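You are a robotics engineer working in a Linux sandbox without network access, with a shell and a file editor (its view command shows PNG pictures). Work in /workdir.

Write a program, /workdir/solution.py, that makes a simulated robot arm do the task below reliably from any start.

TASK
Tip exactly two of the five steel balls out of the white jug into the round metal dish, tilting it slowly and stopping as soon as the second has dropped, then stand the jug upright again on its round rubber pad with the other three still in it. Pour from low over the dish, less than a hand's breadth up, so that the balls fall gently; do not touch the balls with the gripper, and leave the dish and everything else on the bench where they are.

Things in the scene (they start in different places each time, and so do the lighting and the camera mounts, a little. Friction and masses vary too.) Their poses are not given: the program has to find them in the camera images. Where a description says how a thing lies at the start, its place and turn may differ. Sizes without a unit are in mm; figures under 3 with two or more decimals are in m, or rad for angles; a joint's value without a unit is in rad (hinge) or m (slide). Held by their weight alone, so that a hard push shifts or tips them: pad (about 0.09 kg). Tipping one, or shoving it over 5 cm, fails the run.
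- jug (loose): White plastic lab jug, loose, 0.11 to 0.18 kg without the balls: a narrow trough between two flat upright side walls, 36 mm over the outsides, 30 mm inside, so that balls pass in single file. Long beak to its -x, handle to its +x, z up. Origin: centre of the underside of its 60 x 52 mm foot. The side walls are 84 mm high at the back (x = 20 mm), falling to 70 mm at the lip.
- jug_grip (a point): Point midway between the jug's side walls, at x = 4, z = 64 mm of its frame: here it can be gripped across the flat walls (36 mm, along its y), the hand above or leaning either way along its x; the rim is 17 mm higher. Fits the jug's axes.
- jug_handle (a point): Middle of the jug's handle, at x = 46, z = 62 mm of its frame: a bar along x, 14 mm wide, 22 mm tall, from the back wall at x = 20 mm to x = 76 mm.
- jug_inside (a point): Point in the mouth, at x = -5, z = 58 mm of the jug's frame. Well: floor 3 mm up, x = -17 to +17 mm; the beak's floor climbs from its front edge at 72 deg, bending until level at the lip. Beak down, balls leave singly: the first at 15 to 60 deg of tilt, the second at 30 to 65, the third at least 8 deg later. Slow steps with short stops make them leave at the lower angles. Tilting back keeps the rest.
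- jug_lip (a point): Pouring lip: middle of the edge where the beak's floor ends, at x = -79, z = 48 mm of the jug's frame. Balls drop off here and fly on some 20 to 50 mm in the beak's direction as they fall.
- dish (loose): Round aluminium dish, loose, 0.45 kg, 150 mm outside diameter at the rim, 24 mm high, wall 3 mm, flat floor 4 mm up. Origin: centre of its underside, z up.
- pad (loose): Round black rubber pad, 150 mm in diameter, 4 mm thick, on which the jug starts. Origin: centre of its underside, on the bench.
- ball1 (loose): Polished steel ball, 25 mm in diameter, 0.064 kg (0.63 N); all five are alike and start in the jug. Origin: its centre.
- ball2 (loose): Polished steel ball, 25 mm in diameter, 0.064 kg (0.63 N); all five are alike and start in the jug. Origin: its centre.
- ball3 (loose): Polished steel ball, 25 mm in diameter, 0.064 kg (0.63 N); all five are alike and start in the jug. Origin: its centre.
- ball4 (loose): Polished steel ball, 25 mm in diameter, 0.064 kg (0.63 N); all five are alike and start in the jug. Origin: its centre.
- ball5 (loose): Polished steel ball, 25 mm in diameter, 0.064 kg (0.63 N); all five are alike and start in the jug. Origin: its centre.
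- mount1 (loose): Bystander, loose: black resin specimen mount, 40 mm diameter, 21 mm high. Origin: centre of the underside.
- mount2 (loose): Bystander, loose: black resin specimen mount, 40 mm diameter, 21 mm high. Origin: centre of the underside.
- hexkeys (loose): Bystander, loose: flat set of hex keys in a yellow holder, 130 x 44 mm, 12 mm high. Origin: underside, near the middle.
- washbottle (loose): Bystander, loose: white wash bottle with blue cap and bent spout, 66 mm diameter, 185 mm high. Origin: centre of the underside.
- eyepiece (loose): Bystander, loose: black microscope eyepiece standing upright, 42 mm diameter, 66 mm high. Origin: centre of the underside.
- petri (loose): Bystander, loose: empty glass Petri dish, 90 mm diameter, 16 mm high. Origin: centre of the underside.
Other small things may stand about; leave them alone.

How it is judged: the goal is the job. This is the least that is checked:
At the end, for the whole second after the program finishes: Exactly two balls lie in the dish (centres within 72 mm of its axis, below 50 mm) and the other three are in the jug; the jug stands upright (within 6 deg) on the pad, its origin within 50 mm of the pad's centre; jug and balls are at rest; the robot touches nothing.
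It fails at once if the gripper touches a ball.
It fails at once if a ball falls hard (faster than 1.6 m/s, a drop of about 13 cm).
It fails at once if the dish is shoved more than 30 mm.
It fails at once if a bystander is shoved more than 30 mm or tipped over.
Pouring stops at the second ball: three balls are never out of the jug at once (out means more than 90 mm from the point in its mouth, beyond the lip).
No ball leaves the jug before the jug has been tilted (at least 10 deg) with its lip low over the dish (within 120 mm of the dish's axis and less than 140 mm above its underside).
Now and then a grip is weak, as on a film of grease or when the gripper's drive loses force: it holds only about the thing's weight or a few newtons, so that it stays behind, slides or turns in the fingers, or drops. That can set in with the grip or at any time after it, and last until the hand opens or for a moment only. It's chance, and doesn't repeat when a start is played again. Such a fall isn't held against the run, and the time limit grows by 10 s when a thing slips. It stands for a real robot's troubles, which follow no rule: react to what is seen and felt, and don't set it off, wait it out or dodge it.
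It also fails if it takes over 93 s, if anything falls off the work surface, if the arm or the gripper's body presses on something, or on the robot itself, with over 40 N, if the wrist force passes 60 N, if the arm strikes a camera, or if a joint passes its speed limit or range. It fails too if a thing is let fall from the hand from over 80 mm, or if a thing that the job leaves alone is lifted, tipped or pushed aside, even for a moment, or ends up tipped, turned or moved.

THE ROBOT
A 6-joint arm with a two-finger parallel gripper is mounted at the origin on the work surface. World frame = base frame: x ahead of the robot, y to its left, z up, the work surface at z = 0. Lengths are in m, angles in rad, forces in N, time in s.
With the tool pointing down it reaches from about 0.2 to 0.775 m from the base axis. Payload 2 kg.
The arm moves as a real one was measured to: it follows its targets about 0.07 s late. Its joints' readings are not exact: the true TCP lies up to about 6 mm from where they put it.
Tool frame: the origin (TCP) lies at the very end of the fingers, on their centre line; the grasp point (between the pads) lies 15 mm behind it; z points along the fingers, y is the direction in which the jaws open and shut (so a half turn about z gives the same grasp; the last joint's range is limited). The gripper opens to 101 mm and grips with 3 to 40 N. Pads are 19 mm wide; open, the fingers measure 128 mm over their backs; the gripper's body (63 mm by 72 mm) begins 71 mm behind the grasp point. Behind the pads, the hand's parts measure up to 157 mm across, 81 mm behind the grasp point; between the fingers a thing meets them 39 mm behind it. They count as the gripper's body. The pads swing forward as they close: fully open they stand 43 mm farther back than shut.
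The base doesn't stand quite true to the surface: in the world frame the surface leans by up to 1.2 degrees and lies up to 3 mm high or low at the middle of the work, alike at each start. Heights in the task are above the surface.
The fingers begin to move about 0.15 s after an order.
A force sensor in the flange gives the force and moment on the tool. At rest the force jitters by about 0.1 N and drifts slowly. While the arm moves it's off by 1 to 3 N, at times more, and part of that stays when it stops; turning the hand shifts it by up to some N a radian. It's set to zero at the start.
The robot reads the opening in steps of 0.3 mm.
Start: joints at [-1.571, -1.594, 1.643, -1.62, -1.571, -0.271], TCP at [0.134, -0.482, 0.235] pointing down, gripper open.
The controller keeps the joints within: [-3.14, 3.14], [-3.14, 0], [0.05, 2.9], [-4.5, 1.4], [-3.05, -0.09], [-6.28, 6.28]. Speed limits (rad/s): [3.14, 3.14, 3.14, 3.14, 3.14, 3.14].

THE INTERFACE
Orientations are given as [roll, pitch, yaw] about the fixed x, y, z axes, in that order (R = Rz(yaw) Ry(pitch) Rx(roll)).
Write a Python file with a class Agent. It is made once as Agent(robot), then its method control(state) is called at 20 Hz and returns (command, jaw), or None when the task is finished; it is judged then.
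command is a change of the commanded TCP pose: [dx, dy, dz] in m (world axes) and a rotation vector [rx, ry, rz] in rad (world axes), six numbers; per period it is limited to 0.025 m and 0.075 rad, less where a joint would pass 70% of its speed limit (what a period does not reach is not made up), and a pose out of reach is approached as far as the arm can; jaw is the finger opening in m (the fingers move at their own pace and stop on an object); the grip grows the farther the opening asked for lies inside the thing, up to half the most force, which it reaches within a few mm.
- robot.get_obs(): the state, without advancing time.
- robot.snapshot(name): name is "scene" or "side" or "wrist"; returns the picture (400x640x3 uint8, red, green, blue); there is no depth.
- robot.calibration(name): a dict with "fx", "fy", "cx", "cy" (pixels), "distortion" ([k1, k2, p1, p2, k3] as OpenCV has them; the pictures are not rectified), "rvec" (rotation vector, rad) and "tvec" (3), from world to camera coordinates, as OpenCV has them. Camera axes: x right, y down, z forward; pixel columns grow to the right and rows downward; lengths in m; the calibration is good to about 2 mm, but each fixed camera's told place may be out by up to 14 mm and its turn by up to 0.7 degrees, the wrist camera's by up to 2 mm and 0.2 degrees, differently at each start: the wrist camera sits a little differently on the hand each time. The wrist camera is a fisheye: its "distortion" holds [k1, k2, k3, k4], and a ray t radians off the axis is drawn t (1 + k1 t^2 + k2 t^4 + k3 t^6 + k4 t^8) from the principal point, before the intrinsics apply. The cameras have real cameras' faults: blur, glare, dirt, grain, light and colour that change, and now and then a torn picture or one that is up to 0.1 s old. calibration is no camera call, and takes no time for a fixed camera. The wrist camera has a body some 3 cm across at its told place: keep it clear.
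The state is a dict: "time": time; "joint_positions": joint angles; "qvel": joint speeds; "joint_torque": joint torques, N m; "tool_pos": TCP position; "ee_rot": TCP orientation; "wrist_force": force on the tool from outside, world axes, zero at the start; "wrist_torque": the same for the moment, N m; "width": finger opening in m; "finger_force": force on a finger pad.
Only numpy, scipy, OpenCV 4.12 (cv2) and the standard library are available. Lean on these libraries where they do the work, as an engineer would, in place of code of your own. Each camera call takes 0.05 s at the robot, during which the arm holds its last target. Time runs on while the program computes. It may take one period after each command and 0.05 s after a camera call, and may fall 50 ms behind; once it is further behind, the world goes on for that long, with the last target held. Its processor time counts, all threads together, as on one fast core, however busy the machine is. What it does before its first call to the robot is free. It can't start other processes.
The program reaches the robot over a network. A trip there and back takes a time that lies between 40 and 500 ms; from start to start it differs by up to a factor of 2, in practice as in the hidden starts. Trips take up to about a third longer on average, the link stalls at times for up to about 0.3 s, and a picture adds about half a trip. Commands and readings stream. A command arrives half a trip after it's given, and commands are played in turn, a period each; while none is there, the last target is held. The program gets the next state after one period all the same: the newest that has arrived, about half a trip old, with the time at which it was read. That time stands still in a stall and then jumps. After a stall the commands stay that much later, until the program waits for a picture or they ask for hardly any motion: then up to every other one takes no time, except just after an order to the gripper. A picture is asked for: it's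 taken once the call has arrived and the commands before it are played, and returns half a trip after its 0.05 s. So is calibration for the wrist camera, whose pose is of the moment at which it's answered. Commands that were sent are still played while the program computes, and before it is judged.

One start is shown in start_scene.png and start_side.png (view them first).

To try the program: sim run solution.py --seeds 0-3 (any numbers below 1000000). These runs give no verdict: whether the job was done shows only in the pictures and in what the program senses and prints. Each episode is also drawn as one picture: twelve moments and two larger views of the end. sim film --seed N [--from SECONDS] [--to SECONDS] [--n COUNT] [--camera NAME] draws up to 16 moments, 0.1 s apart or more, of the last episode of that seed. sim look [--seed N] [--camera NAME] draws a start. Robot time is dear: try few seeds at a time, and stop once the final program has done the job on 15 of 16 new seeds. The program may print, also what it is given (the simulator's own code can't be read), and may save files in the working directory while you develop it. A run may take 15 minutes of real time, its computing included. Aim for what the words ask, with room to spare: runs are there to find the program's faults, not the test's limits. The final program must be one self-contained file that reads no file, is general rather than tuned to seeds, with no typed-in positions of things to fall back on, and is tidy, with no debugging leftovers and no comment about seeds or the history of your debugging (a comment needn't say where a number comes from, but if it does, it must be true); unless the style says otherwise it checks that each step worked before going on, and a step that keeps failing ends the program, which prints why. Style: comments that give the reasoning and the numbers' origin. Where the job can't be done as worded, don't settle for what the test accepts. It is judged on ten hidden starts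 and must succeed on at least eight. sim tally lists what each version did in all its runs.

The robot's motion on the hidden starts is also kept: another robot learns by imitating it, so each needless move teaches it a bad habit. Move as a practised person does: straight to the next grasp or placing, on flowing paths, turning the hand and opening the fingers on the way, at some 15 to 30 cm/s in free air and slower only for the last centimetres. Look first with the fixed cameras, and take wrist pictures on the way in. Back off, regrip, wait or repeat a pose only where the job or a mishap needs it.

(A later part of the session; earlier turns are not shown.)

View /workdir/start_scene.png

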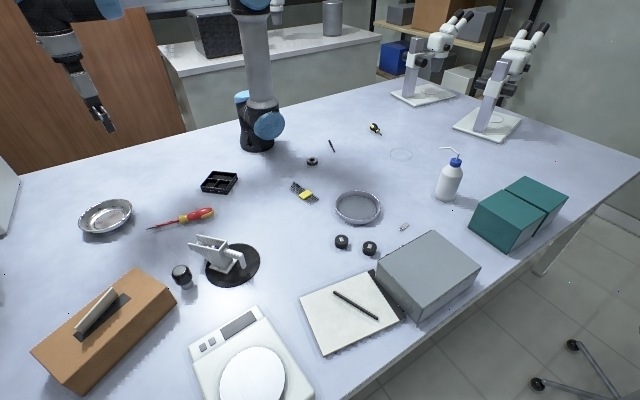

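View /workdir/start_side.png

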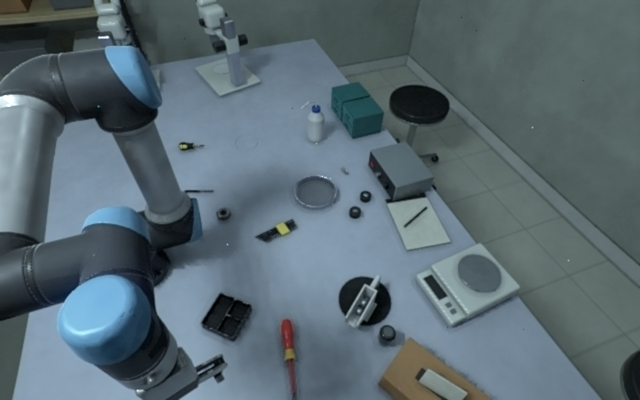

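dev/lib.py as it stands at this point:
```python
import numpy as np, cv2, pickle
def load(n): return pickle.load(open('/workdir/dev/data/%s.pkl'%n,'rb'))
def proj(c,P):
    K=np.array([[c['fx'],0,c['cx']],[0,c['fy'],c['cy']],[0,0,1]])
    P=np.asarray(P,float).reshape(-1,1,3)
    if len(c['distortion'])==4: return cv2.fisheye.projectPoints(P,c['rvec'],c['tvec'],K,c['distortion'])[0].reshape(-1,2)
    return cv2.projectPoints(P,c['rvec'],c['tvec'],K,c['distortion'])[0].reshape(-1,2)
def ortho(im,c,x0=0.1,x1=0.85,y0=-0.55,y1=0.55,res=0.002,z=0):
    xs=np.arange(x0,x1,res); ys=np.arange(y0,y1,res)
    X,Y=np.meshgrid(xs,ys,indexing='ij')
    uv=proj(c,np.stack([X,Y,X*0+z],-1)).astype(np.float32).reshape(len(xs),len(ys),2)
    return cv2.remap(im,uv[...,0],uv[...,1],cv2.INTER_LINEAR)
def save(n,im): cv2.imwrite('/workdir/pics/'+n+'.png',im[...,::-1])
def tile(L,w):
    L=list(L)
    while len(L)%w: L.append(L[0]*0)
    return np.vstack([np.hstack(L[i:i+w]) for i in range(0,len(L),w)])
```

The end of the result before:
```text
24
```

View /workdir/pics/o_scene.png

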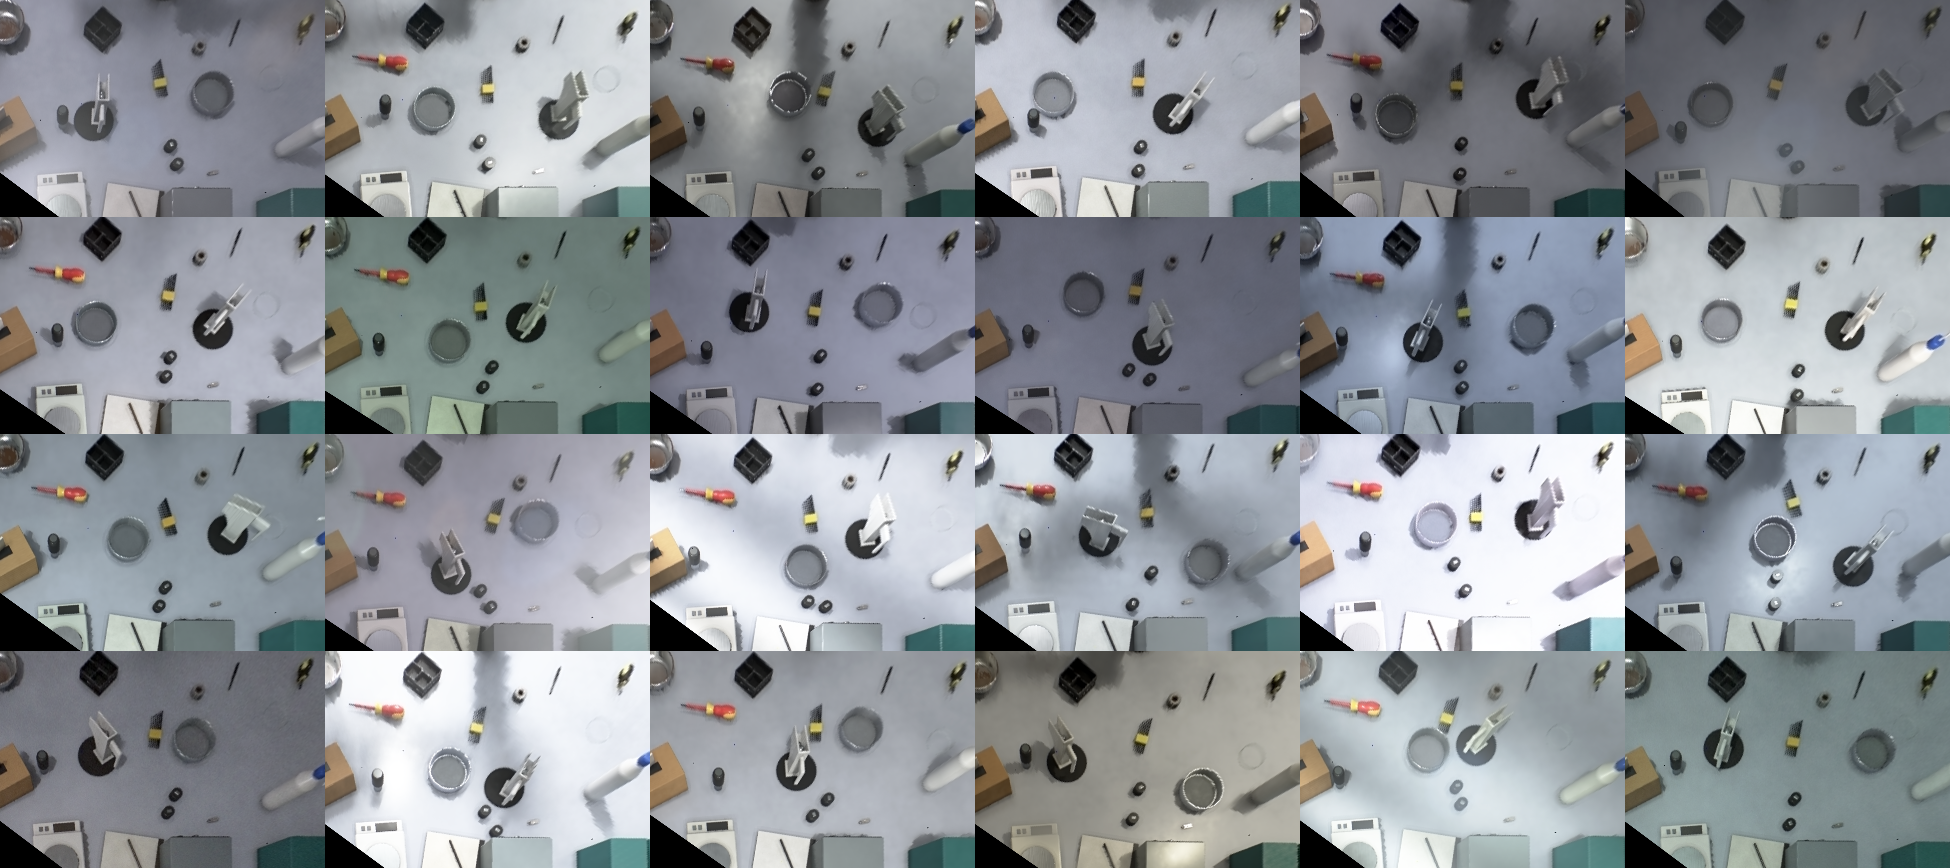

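```bash
cd /workdir/dev; cat > a_vision.py <<'E'
import cv2
import numpy as np
from scipy.ndimage import distance_transform_edt, map_coordinates
from scipy.optimize import least_squares
from scipy.spatial.transform import Rotation

cv2.setNumThreads(1)  # all threads' time is counted, so more of them gain nothing

# ---------------------------------------------------------------- shapes (m, from the task's text)

DISC_R = 0.075  # pad and dish alike
PAD_SEEN_R = 0.074  # the pad's outline as the wrist camera draws it, measured from several heights
PAD_TOP = 0.004
DISH_FLOOR, DISH_RIM = 0.004, 0.024
BALL_R = 0.0125
LIP = np.array([-0.079, 0.0, 0.048])
# The beak's floor climbs from (-17, 3) at 72 deg and is level at (-79, 48): an arc of a circle.
ARC_R = 0.062 / np.sin(np.radians(72))
ARC_CENTRE = LIP - [0, 0, ARC_R]
CIRCLE = np.array([(np.cos(a), np.sin(a), 0) for a in np.radians(np.arange(0, 360, 5))])


class Failure(Exception):
    """A step went wrong in a way that cannot be mended."""


def rot(axis, angle):
    return Rotation.from_euler(axis, angle).as_matrix()


def frame(yaw, tilt):
    """Axes of a jug whose handle points along yaw and whose beak is tipped down by tilt."""
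    return Rotation.from_euler("ZY", np.stack([yaw, -tilt], -1)).as_matrix()


def rim_height(x):
    """Height of the side walls at x, both in mm."""
    return 84 + (x - 20) * 14 / 99


def jug_solids():
    """The jug's outside as convex pieces of 8 corners. The foot's thickness and the leg that
    hangs from the handle's end are read off the pictures."""
    def box(x0, x1, half, z0, z1):
        return [(x, y, z) for x in (x0, x1) for y in (-half, half) for z in (z0, z1)]

    cuts = [(-79, 45), (-62, 42), (-47, 36), (-33, 25), (-20, 2), (20, 0)]  # along the arc's underside
    slabs = [[(x, y, z) for x, low in pair for y in (-18, 18) for z in (low, rim_height(x))]
             for pair in zip(cuts, cuts[1:])]
    return np.array(slabs + [box(-30, 30, 26, 0, 5), box(20, 76, 7, 51, 73), box(64, 76, 7, 20, 51)]) / 1000


def jug_edges():
    """Points on the edges that are seen from above, each with the direction of its darker side.
    The rim is a bright bead; its width and ends were fitted to wrist pictures."""
    rows = []

    def line(start, end, darker, count):
        rows.extend(np.r_[p, darker] for p in np.linspace(start, end, count) / 1000)

    for side in (-1, 1):
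        for y, out in ((18.8, 1), (14.2, -1)):
            line((-76, side * y, rim_height(-76)), (12, side * y, rim_height(12)), (0, side * out, 0), 16)
        line((-81.4, side * 16, 70), (-81.4, side * 17, 70), (-1, 0, 0), 3)
        line((22.6, side * 9, 84), (22.6, side * 16, 84), (1, 0, 0), 4)
        line((30, side * 7, 69), (68, side * 7, 69), (0, side, 0), 8)
    line((17.3, -12, 84), (17.3, 12, 84), (-1, 0, 0), 4)
    line((75.2, -3, 69), (75.2, 3, 69), (1, 0, 0), 4)
    line((-80, -10, 48), (-80, 10, 48), (-1, 0, 0), 4)
    return np.hsplit(np.array(rows), 2)


SOLIDS = jug_solids()
EDGE_AT, EDGE_DARK = jug_edges()
ON_TROUGH = EDGE_AT[:, 0] < 0.025  # the rest is the handle, which the hand hides when it holds the jug


class View:
    """A picture and the camera that took it."""

    def __init__(self, image, calibration):
        self.image = image
        c = calibration
        self.K = np.array([[c["fx"], 0, c["cx"]], [0, c["fy"], c["cy"]], [0, 0, 1.0]])
        self.distortion = np.asarray(c["distortion"], float)
        self.R = Rotation.from_rotvec(c["rvec"]).as_matrix()
        self.eye = -self.R.T @ c["tvec"]
        # Log brightness makes contrasts independent of the lighting's strength.
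        grey = cv2.cvtColor(image, cv2.COLOR_RGB2GRAY).astype(np.float32)
        self.log = np.log(cv2.GaussianBlur(grey, (0, 0), 0.7) + 10)

    def project(self, points):
        points = np.asarray(points, float)
        local = ((points - self.eye) @ self.R.T).reshape(-1, 1, 3)
        lens = cv2.fisheye if len(self.distortion) == 4 else cv2
        uv = lens.projectPoints(local, np.zeros(3), np.zeros(3), self.K, self.distortion)[0]
        return uv.reshape(points.shape[:-1] + (2,))

    def sample(self, uv, image=None):
        """The log brightness (or another image) at a 2-D array of pixel positions."""
        return cv2.remap(self.log if image is None else image, uv.astype(np.float32), None,
                         cv2.INTER_LINEAR, borderMode=cv2.BORDER_REPLICATE)


# ---------------------------------------------------------------- the fixed cameras

CELL = 0.003  # about a pixel of a fixed camera
GRID = np.stack(np.meshgrid(np.arange(320) * CELL + 0.03, np.arange(432) * CELL - 0.648, indexing="ij"), -1)
REACH = 0.8


def plan_view(view, z, image=None):
    """The picture as a map of the bench in front of the robot, true for things at height z."""
    coarse = cv2.resize(GRID, None, fx=1 / 8, fy=1 / 8, interpolation=cv2.INTER_AREA)
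    uv = view.project(np.dstack([coarse, np.full(coarse.shape[:2], z)]))
    return view.sample(cv2.resize(uv.astype(np.float32), GRID.shape[1::-1]), image)


def slopes(image):
    """Gradient as a complex number: real down the rows, imaginary along them."""
    return (cv2.Sobel(image, -1, 0, 1) + 1j * cv2.Sobel(image, -1, 1, 0)) / 8


def ring_match(field, radius, width, order):
    """How well a field of directions points away from each pixel, on a ring (in pixels) round it.
    Order 1 minds the sign; order 2, for doubled angles, does not; order 0 is a plain mean."""
    n = int(radius + 2 * width) + 1
    rows, cols = np.mgrid[-n:n + 1, -n:n + 1]
    weight = np.exp(-0.5 * ((np.hypot(rows, cols) - radius) / width) ** 2)
    kernel = weight / weight.sum() * np.exp(1j * order * np.arctan2(cols, rows))
    return sum(cv2.filter2D(np.float32(part(field)), -1, part(kernel)) for part in (np.real, np.imag))


def pad_map(view):
    """High where a round outline of the pad's size has a dark inside."""
    plan = plan_view(view, PAD_TOP)
    slope = slopes(plan)
    outline = ring_match(slope / (abs(slope) + 0.03), DISC_R / CELL, 0.7, 1)
    dark = np.clip((cv2.blur(plan, (91, 91)) - plan) / 0.2, 0, 1)
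    return 0.8 * outline + 0.2 * ring_match(dark, 0.06 / CELL, 2, 0)


def dish_map(view):
    """High where a rim of the dish's size lies, be it darker or brighter than the bench."""
    slope = slopes(plan_view(view, DISH_RIM))
    return ring_match(slope ** 2 / (abs(slope) ** 2 + 0.02 ** 2), (DISC_R - 0.0015) / CELL, 1, 2)


def common_peaks(maps, avoid=None):
    """Places within reach where both cameras' maps peak, best first: (score, place in each map).
    The cameras' calibration errors let the two places differ by up to some 4 cm."""
    slack = cv2.getStructuringElement(cv2.MORPH_ELLIPSE, (17, 17))
    joint = np.minimum(*[cv2.dilate(m, slack) for m in maps])
    joint[np.linalg.norm(GRID, axis=2) > REACH] = -1
    if avoid is not None:
        joint[np.linalg.norm(GRID - avoid, axis=2) < 2 * DISC_R - 0.02] = -1
    for _ in range(3):
        away = np.linalg.norm(GRID - GRID.reshape(-1, 2)[joint.argmax()], axis=2)
        near = away < 0.03
        yield joint.max(), np.array([GRID[near][m[near].argmax()] for m in maps])
        joint[away < 0.1] = -1


def match_jug(views, pads):
    """Finds the jug on the pad: (score up to 1, offset from the pad's centre, yaw).
    White on white shows badly, so the main cue is the piece of the pad that the jug hides."""
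    yaws = np.radians(np.arange(0, 360, 8))
    offsets = np.stack(np.meshgrid(*[np.arange(-0.032, 0.033, 0.002)] * 2, [0.0]), -1).reshape(-1, 3)
    half, margin = 60, 16  # pixels: the cut-out round the pad, and how far the jug may shift in it
    rim = EDGE_AT[ON_TROUGH]
    total = np.zeros((len(yaws), len(offsets)))
    for view, pad in zip(views, pads):
        centre = np.append(pad, PAD_TOP)
        corner = np.round(view.project(centre)) - half
        cut = view.sample(np.dstack(np.mgrid[:2 * half, :2 * half][::-1]) + corner)

        def paint(hulls):
            mask = np.zeros((4 * half, 4 * half), np.float32)
            for uv in (view.project(hulls) - corner) * 2 + 0.5:
                cv2.fillConvexPoly(mask, cv2.convexHull(np.round(uv * 16).astype(np.int32)), 1, shift=4)
            return cv2.resize(mask, cut.shape, interpolation=cv2.INTER_AREA)

        disc = paint([centre + (DISC_R - 0.005) * CIRCLE]) > 0.9
        black, white = np.percentile(cut[disc], [20, 88])
        hidden = (np.clip((cut - black) / max(white - black, 0.15) * 3 - 1.4, -1, 1) * disc).astype(np.float32)
        ridge = np.tanh(np.maximum(cut - cv2.GaussianBlur(cut, (0, 0), 2), 0) / 0.06)
        shifts = view.project(centre + offsets) - view.project(centre)
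        for i, yaw in enumerate(yaws):
            R = rot("z", yaw)
            outline = paint(centre + SOLIDS @ R.T)[margin:-margin, margin:-margin]
            agree = cv2.matchTemplate(hidden, outline, cv2.TM_CCORR) / max(np.maximum(hidden, 0).sum(), 50)
            total[i] += 0.35 * view.sample(shifts[None] + margin, agree)[0]
            total[i] += 0.15 * view.sample(view.project(centre + rim @ R.T) - corner + shifts[:, None], ridge).mean(1)
    i, j = np.unravel_index(total.argmax(), total.shape)
    return total[i, j], offsets[j], yaws[i]


def find_bottle(views):
    """Where the wash bottle stands, from its blue cap, or None if the cameras agree on no cap."""
    blues = []
    for view in views:
        red, green, blue = np.log(cv2.GaussianBlur(view.image, (0, 0), 1).astype(np.float32) + 10).transpose(2, 0, 1)
        plan = plan_view(view, CAP_HEIGHT, blue - np.maximum(red, green))
        blues.append(cv2.blur(plan - np.median(plan), (5, 5)))
    score, places = next(common_peaks(blues, reach=1.0))
    return places.mean(0) if score > 0.12 else None
CAP_HEIGHT=0.14
E
sed -i 's/def common_peaks(maps, avoid=None):/def common_peaks(maps, avoid=None, reach=REACH):/; s/axis=2) > REACH\]/axis=2) > reach]/' a_vision.py
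cat > t6.py <<'E'
from lib import *
from a_vision import *
import time
np.set_printoptions(precision=3,suppress=True,linewidth=200)
L=[]
for s in range(40):
    d=load('start_%d'%s);t=time.process_time()
    V=[View(*d[n]) for n in ('scene','side')]
    C=[(sc,p,*match_jug(V,p)) for sc,p in common_peaks([pad_map(v) for v in V])]
    _,p,js,off,yaw=max(C,key=lambda c:c[0]+c[2])
    D=list(common_peaks([dish_map(v) for v in V],p.mean(0)))
    b=find_bottle(V)
    print(s,np.array([(c[0],c[2]) for c in C]).ravel(),np.array([x[0] for x in D]),p.mean(0),D[0][1].mean(0),round(np.degrees(yaw)),b,round(time.process_time()-t,2))
    for v,pp in zip(V,p):
        c=v.project(np.append(pp,.03)).astype(int)-42
        im=cv2.resize(v.image[c[1]:c[1]+84,c[0]:c[0]+84],None,fx=2.3,fy=2.3,interpolation=cv2.INTER_CUBIC)
        for uv in v.project(SOLIDS@rot('z',yaw).T+np.append(pp,.004)+off):
            cv2.polylines(im,[cv2.convexHull(((uv-c+.5)*2.3).astype(np.int32))],True,(255,0,0),1)
        L.append(im)
save('z',tile(L,10))
E
python3 t6.py
```

View /workdir/pics/z.png

```text
0 [0.787 0.844 0.614 0.056 0.555 0.092] [0.742 0.585 0.29 ] [0.582 0.105] [ 0.429 -0.231] 288 [0.572 0.456] 0.7
1 [0.804 0.854 0.58  0.473 0.489 0.128] [0.763 0.422 0.242] [ 0.643 -0.118] [0.463 0.091] 8 [0.562 0.412] 0.65
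2 [0.755 0.852 0.499 0.266 0.312 0.475] [0.762 0.304 0.301] [0.556 0.153] [ 0.404 -0.244] 312 [0.647 0.47 ] 0.64
3 [0.705 0.833 0.564 0.079 0.534 0.409] [0.751 0.529 0.307] [0.536 0.164] [ 0.456 -0.141] 24 [0.578 0.412] 0.65
4 [0.727 0.847 0.604 0.385 0.533 0.04 ] [0.671 0.445 0.253] [ 0.57  -0.191] [0.495 0.251] 0 [0.602 0.421] 0.65
5 [0.716 0.826 0.612 0.09  0.487 0.406] [0.775 0.559 0.283] [ 0.531 -0.234] [0.575 0.114] 328 [0.661 0.415] 0.64
6 [0.749 0.837 0.536 0.136 0.513 0.263] [0.672 0.431 0.261] [0.6   0.079] [ 0.493 -0.162] 8 [0.66  0.459] 0.65
7 [0.686 0.81  0.607 0.024 0.579 0.426] [0.773 0.54  0.239] [0.59  0.192] [ 0.498 -0.171] 352 [0.624 0.399] 0.64
8 [0.718 0.806 0.534 0.399 0.458 0.123] [0.635 0.384 0.286] [0.493 0.121] [ 0.447 -0.2  ] 320 [0.57  0.405] 0.63
9 [0.673 0.7   0.601 0.075 0.561 0.531] [0.772 0.555 0.294] [0.46 0.24] [ 0.56  -0.153] 328 [0.624 0.43 ] 0.64
10 [0.721 0.831 0.583 0.46  0.537 0.058] [0.769 0.394 0.233] [ 0.531 -0.147] [0.501 0.257] 344 [0.648 0.444] 0.6
11 [0.776 0.827 0.657 0.388 0.391 0.508] [0.72  0.266 0.253] [ 0.42  -0.314] [0.361 0.251] 336 [0.594 0.387] 0.61
12 [ 0.562  0.813  0.51  -0.2    0.488 -0.189] [0.707 0.452 0.24 ] [0.543 0.325] [ 0.57 -0.2 ] 352 [0.666 0.432] 0.61
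13 [0.768 0.868 0.589 0.037 0.544 0.173] [0.786 0.487 0.303] [ 0.466 -0.339] [0.522 0.319] 16 [0.702 0.465] 0.62
14 [0.709 0.792 0.57  0.36  0.529 0.028] [0.803 0.496 0.276] [0.468 0.275] [ 0.538 -0.158] 328 [0.654 0.414] 0.61
15 [ 0.641 -0.549  0.608  0.805  0.49  -0.068] [0.802 0.474 0.267] [0.492 0.263] [ 0.585 -0.192] 56 [0.59  0.409] 0.6
16 [0.698 0.788 0.591 0.533 0.482 0.02 ] [0.758 0.4   0.313] [ 0.546 -0.263] [0.453 0.156] 0 [0.642 0.438] 0.61
17 [0.75  0.845 0.632 0.002 0.56  0.489] [0.792 0.541 0.271] [0.536 0.255] [ 0.513 -0.207] 0 [0.642 0.424] 0.6
18 [0.717 0.892 0.532 0.414 0.498 0.076] [0.665 0.391 0.281] [0.558 0.252] [ 0.467 -0.097] 24 [0.673 0.378] 0.6
19 [ 0.72   0.824  0.559 -0.398  0.443  0.07 ] [0.714 0.397 0.296] [0.531 0.128] [ 0.475 -0.318] 328 [0.617 0.424] 0.6
20 [0.554 0.397 0.553 0.871 0.459 0.025] [0.707 0.424 0.274] [0.462 0.264] [ 0.543 -0.255] 8 [0.612 0.408] 0.61
21 [ 0.664  0.807  0.557 -0.13   0.468  0.058] [0.696 0.488 0.232] [0.492 0.279] [ 0.499 -0.287] 24 [0.624 0.421] 0.61
22 [ 0.731  0.857  0.606 -0.001  0.45   0.124] [0.787 0.537 0.299] [0.518 0.186] [ 0.512 -0.252] 320 [0.651 0.47 ] 0.61
23 [0.636 0.869 0.581 0.18  0.539 0.011] [0.757 0.49  0.291] [0.481 0.137] [ 0.567 -0.156] 336 [0.593 0.43 ] 0.62
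24 [0.812 0.867 0.572 0.084 0.551 0.023] [0.778 0.505 0.3  ] [ 0.451 -0.243] [0.44  0.225] 352 [0.635 0.393] 0.62
25 [0.599 0.844 0.573 0.483 0.359 0.407] [0.791 0.307 0.292] [0.576 0.063] [ 0.404 -0.201] 16 [0.693 0.433] 0.6
26 [0.631 0.272 0.621 0.887 0.439 0.218] [0.75  0.332 0.227] [ 0.562 -0.15 ] [0.518 0.223] 336 [0.605 0.412] 0.6
27 [ 0.772  0.832  0.623 -0.104  0.565  0.453] [0.785 0.552 0.226] [0.51  0.208] [ 0.487 -0.252] 328 [0.663 0.356] 0.6
28 [ 0.719  0.882  0.561  0.075  0.527 -0.439] [0.762 0.537 0.268] [0.471 0.228] [ 0.504 -0.143] 56 [0.609 0.381] 0.61
29 [ 0.692  0.766  0.589 -0.044  0.423  0.221] [0.641 0.512 0.216] [ 0.609 -0.132] [0.429 0.171] 24 None 0.6
30 [ 0.687  0.501  0.587  0.787  0.47  -0.039] [0.821 0.433 0.267] [0.481 0.188] [ 0.599 -0.045] 8 [0.63  0.467] 0.58
31 [0.652 0.871 0.613 0.395 0.389 0.163] [0.674 0.294 0.266] [ 0.477 -0.146] [0.581 0.223] 64 [0.603 0.385] 0.58
32 [ 0.757  0.826  0.618  0.144  0.542 -0.178] [0.784 0.508 0.273] [0.423 0.269] [ 0.46  -0.103] 0 [0.677 0.426] 0.59
33 [0.614 0.756 0.571 0.195 0.48  0.023] [0.746 0.378 0.311] [0.582 0.232] [ 0.499 -0.065] 320 [0.591 0.444] 0.59
34 [ 0.629  0.701  0.556  0.098  0.522 -0.063] [0.66  0.528 0.271] [ 0.492 -0.237] [0.453 0.099] 32 [0.661 0.391] 0.6
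35 [0.762 0.818 0.541 0.01  0.484 0.067] [0.695 0.42  0.288] [0.599 0.061] [ 0.548 -0.152] 328 [0.615 0.378] 0.6
36 [ 0.667  0.856  0.598  0.417  0.59  -0.02 ] [0.755 0.576 0.252] [ 0.542 -0.063] [0.404 0.159] 0 [0.581 0.433] 0.59
37 [0.794 0.793 0.629 0.169 0.502 0.114] [0.745 0.566 0.261] [ 0.504 -0.267] [0.614 0.217] 24 [0.615 0.452] 0.6
38 [ 0.738  0.818  0.598  0.26   0.584 -0.041] [0.729 0.56  0.218] [0.456 0.061] [ 0.486 -0.132] 312 [0.641 0.403] 0.59
39 [ 0.692  0.241  0.683  0.862  0.492 -0.091] [0.741 0.465 0.262] [ 0.459 -0.243] [0.475 0.282] 344 [0.611 0.474] 0.59
```

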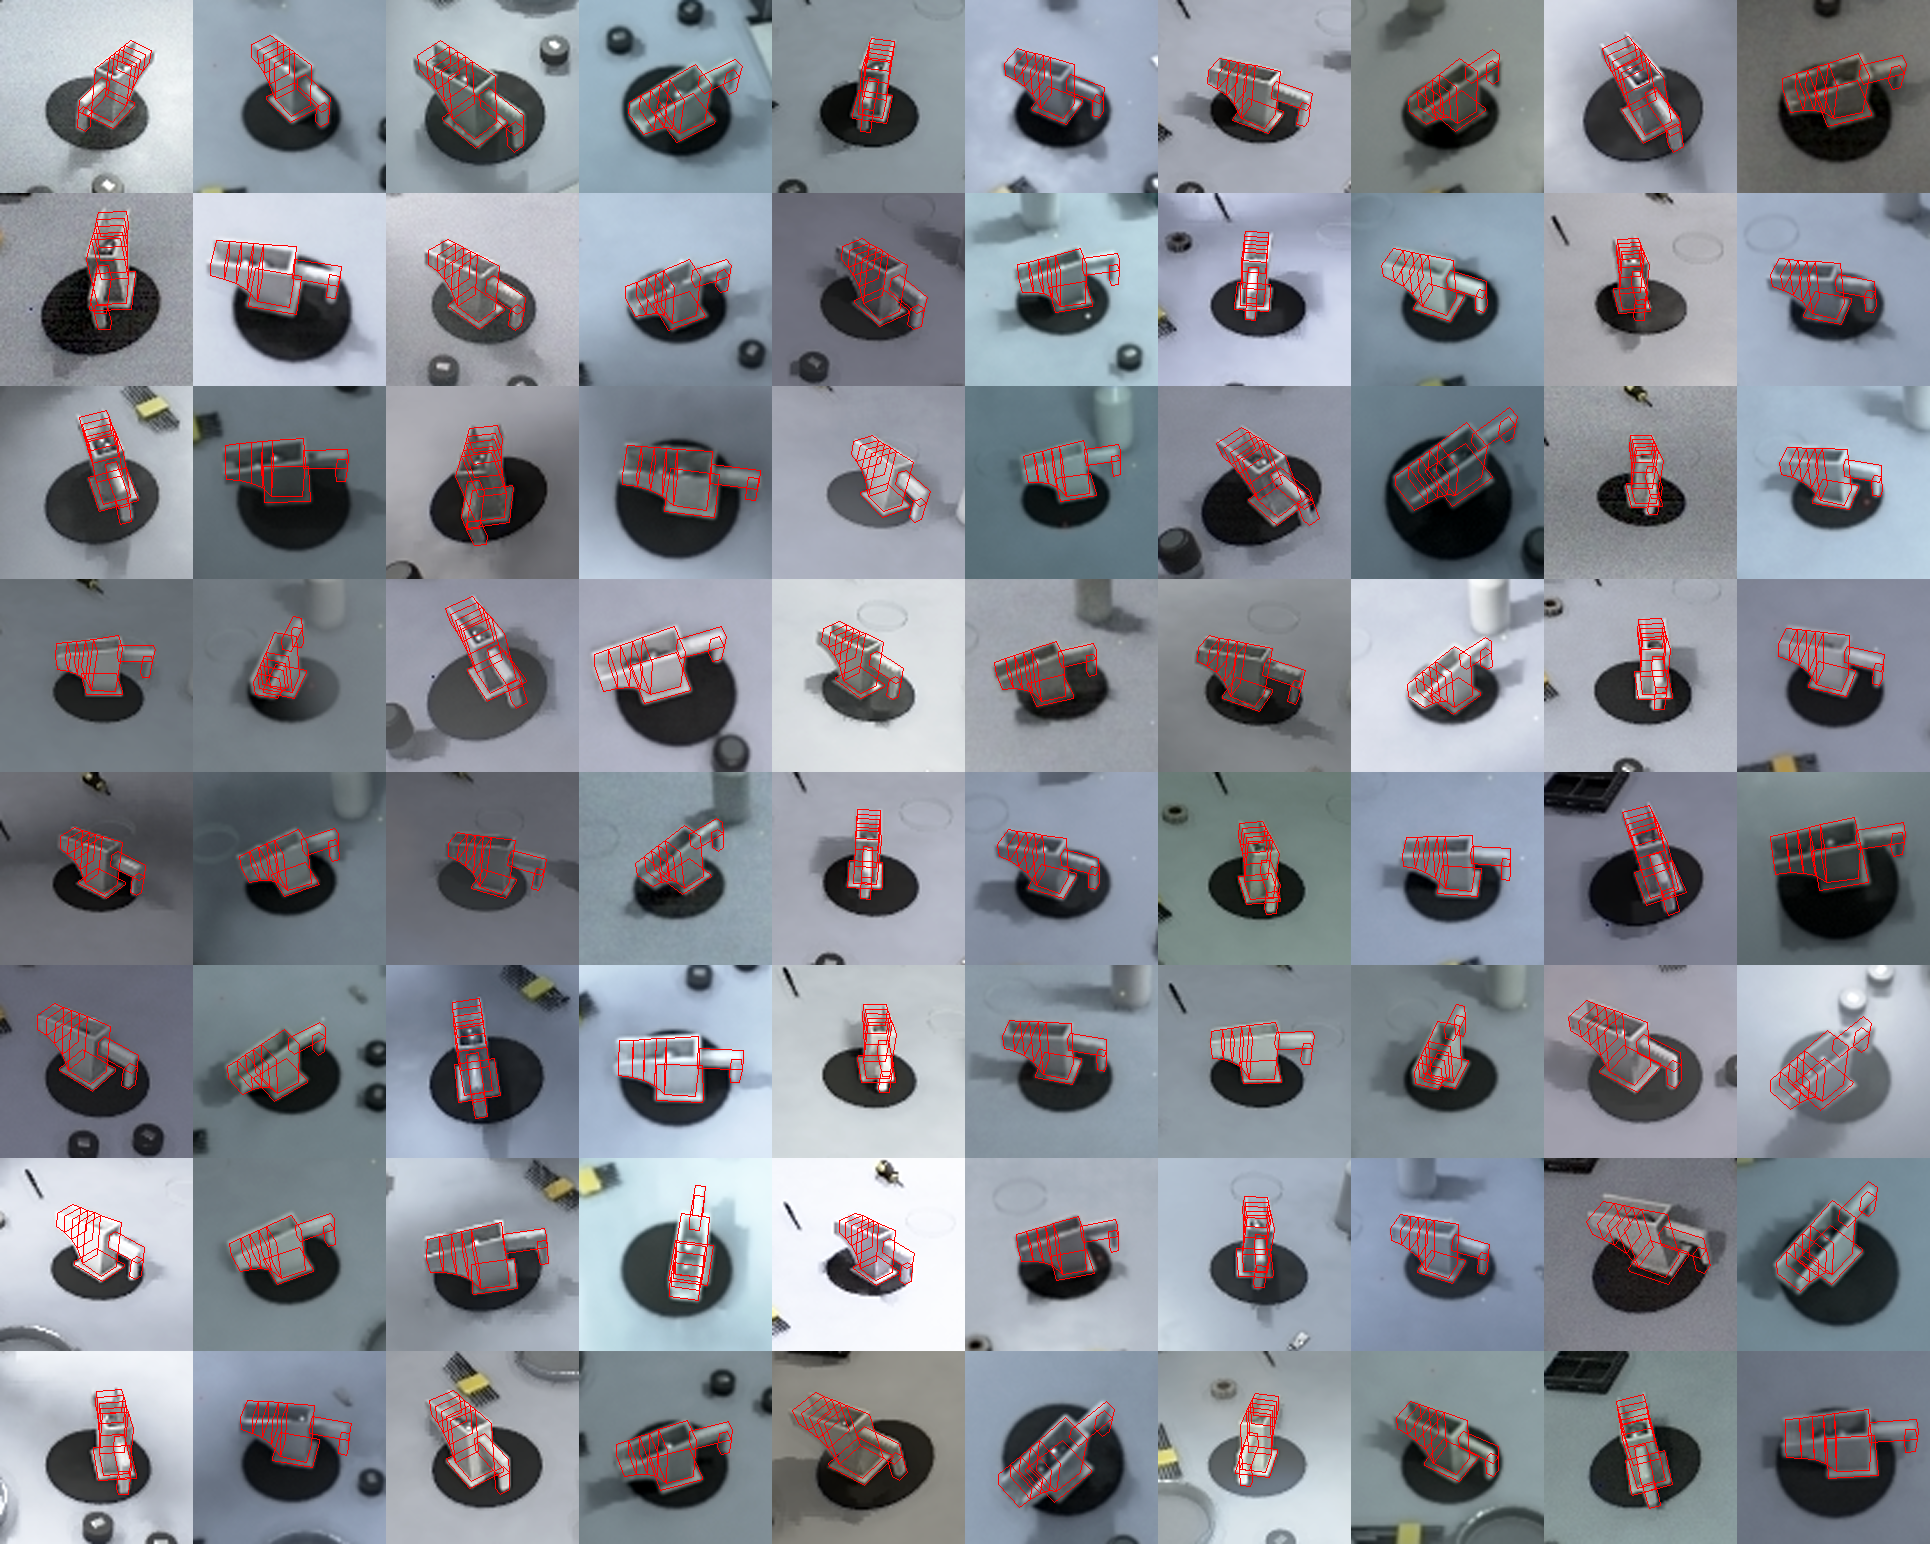

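```bash
cd /workdir/dev; cat > t7.py <<'E'
from lib import *
from a_vision import *
import time
np.set_printoptions(precision=3,suppress=True,linewidth=200)
def dm(view,r):
    score=0
    for z,radius in ((DISH_RIM,DISC_R-.0015),(DISH_FLOOR,r)):
        slope = slopes(plan_view(view, z))
        score=score+ring_match(slope ** 2 / (abs(slope) ** 2 + 0.02 ** 2), radius / CELL, 1, 2)/2
    return score
def tall(views,pads,dishes):
    mid=(pads.mean(0)+dishes.mean(0))/2
    odd=[]
    for v,p,q in zip(views,pads,dishes):
        plan=np.log(plan_view(v,0.055,cv2.GaussianBlur(v.image,(0,0),1)).astype(np.float32)+10)
        sh=((p+q)/2-mid)/CELL
        plan=cv2.warpAffine(plan,np.array([[1,0,-sh[1]],[0,1,-sh[0]]]),plan.shape[1::-1],borderMode=cv2.BORDER_REPLICATE)
        small=plan[::8,::8]; G=GRID[::8,::8]
        def basis(G): x,y=G[...,0],G[...,1]; return np.stack([x*0+1,x,y,x*x,x*y,y*y],-1)
        use=(np.linalg.norm(G,axis=2)<.75)&(G[...,0]>.25)
        A=basis(G)[use];b=small[use];keep=np.ones(len(b),bool)
        for _ in range(4):
            c=np.linalg.lstsq(A[keep],b[keep],rcond=None)[0]; e=np.abs(A@c-b).max(1); keep=e<2.5*np.median(e)
        d=plan-basis(GRID)@c
        odd.append((np.abs(d.mean(2))>.25)|(np.ptp(d,axis=2)>.1))
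    return cv2.morphologyEx((odd[0]&odd[1]).astype(np.uint8),cv2.MORPH_OPEN,np.ones((4,4),np.uint8))
L=[];M=[]
for s in range(40):
    d=load('start_%d'%s)
    V=[View(*d[n]) for n in ('scene','side')]
    for sc,p in common_peaks([pad_map(v) for v in V]):
        if match_jug(V,p)[0]>.65: break
    m=[]
    for r in (.058,.062,.066,.07):
        D=list(common_peaks([dm(v,r) for v in V],p.mean(0))); m+=[D[0][0],D[1][0]]
    M.append(m)
    blues=[]
    for view in V:
        red, green, blue = np.log(cv2.GaussianBlur(view.image, (0, 0), 1).astype(np.float32) + 10).transpose(2, 0, 1)
        plan = plan_view(view, CAP_HEIGHT, blue - np.maximum(red, green))
        blues.append(cv2.blur(plan - np.median(plan), (5, 5)))
    B=list(common_peaks(blues, reach=1.0)); print(s,B[0][0].round(2),B[1][0].round(2),B[0][1].ravel(),B[0][1][0]-B[0][1][1]-(p[0]-p[1]))
    t=time.process_time();T=tall(V,p,D[0][1]);t=time.process_time()-t
    im=plan_view(V[1],0,V[1].image);im[T>0,0]=255
    L.append(cv2.resize(im,None,fx=.55,fy=.55))
M=np.array(M);print(M.min(0),M.max(0),M.mean(0),(M[:,::2]-M[:,1::2]).min(0),t)
save('z',tile(L,8))
E
python3 t7.py
```

View /workdir/pics/z.png

```text
0 0.24 0.12 [0.57  0.462 0.573 0.45 ] [0.003 0.   ]
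1 0.31 0.11 [0.567 0.42  0.558 0.405] [0.    0.006]
2 0.24 0.09 [0.645 0.474 0.648 0.465] [0.012 0.015]
3 0.25 0.12 [0.579 0.414 0.576 0.411] [0.    0.006]
4 0.38 0.12 [0.6   0.429 0.603 0.414] [0.003 0.012]
5 0.43 0.15 [0.666 0.405 0.657 0.426] [ 0.009 -0.009]
6 0.38 0.11 [0.654 0.456 0.666 0.462] [-0.006  0.003]
7 0.42 0.12 [0.627 0.399 0.621 0.399] [ 0.003 -0.006]
8 0.35 0.12 [0.582 0.408 0.558 0.402] [-0.003  0.003]
9 0.38 0.11 [0.63  0.432 0.618 0.429] [0.009 0.003]
10 0.37 0.05 [0.651 0.438 0.645 0.45 ] [0. 0.]
11 0.42 0.12 [0.591 0.375 0.597 0.399] [ 0.006 -0.009]
12 0.38 0.1 [0.681 0.417 0.651 0.447] [ 0.    -0.003]
13 0.33 0.15 [0.708 0.462 0.696 0.468] [ 0.009 -0.006]
14 0.38 0.13 [0.654 0.426 0.654 0.402] [ 0.    -0.003]
15 0.31 0.11 [0.591 0.408 0.588 0.411] [-0.003 -0.006]
16 0.33 0.11 [0.648 0.441 0.636 0.435] [ 0.006 -0.009]
17 0.33 0.12 [0.651 0.429 0.633 0.42 ] [ 0.003 -0.003]
18 0.43 0.13 [0.681 0.363 0.666 0.393] [-0.003 -0.012]
19 0.4 0.12 [0.612 0.426 0.621 0.423] [0.009 0.   ]
20 0.39 0.12 [0.624 0.414 0.6   0.402] [0.012 0.   ]
21 0.27 0.11 [0.624 0.438 0.624 0.405] [-0.006  0.015]
22 0.31 0.11 [0.651 0.462 0.651 0.477] [ 0.003 -0.009]
23 0.4 0.12 [0.6   0.438 0.585 0.423] [0.    0.006]
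24 0.32 0.13 [0.639 0.399 0.63  0.387] [0. 0.]
25 0.32 0.11 [0.693 0.417 0.693 0.45 ] [ 0.    -0.015]
26 0.41 0.15 [0.609 0.411 0.6   0.414] [ 0.006 -0.009]
27 0.42 0.11 [0.672 0.357 0.654 0.354] [-0.006  0.   ]
28 0.3 0.11 [0.609 0.39  0.609 0.372] [-0.006  0.   ]
29 0.07 0.07 [0.66  0.426 0.636 0.429] [0.    0.009]
30 0.34 0.1 [0.636 0.465 0.624 0.468] [-0.003 -0.012]
31 0.37 0.13 [0.606 0.393 0.6   0.378] [0.    0.012]
32 0.34 0.14 [0.678 0.417 0.675 0.435] [ 0.009 -0.009]
33 0.33 0.09 [0.594 0.45  0.588 0.438] [ 0.    -0.003]
34 0.46 0.13 [0.657 0.393 0.666 0.39 ] [-0.009  0.021]
35 0.39 0.12 [0.627 0.381 0.603 0.375] [0.009 0.009]
36 0.42 0.11 [0.585 0.432 0.576 0.435] [ 0.006 -0.003]
37 0.25 0.13 [0.633 0.447 0.597 0.456] [ 0.018 -0.015]
38 0.35 0.1 [0.636 0.384 0.645 0.423] [ 0.003 -0.012]
39 0.38 0.1 [0.618 0.483 0.603 0.465] [0.009 0.006]
[0.492 0.291 0.527 0.272 0.53  0.233 0.495 0.222] [0.7   0.547 0.734 0.577 0.79  0.575 0.792 0.553] [0.62  0.469 0.644 0.479 0.655 0.474 0.663 0.457] [0.    0.024 0.043 0.025] 0.03495419700000113
```

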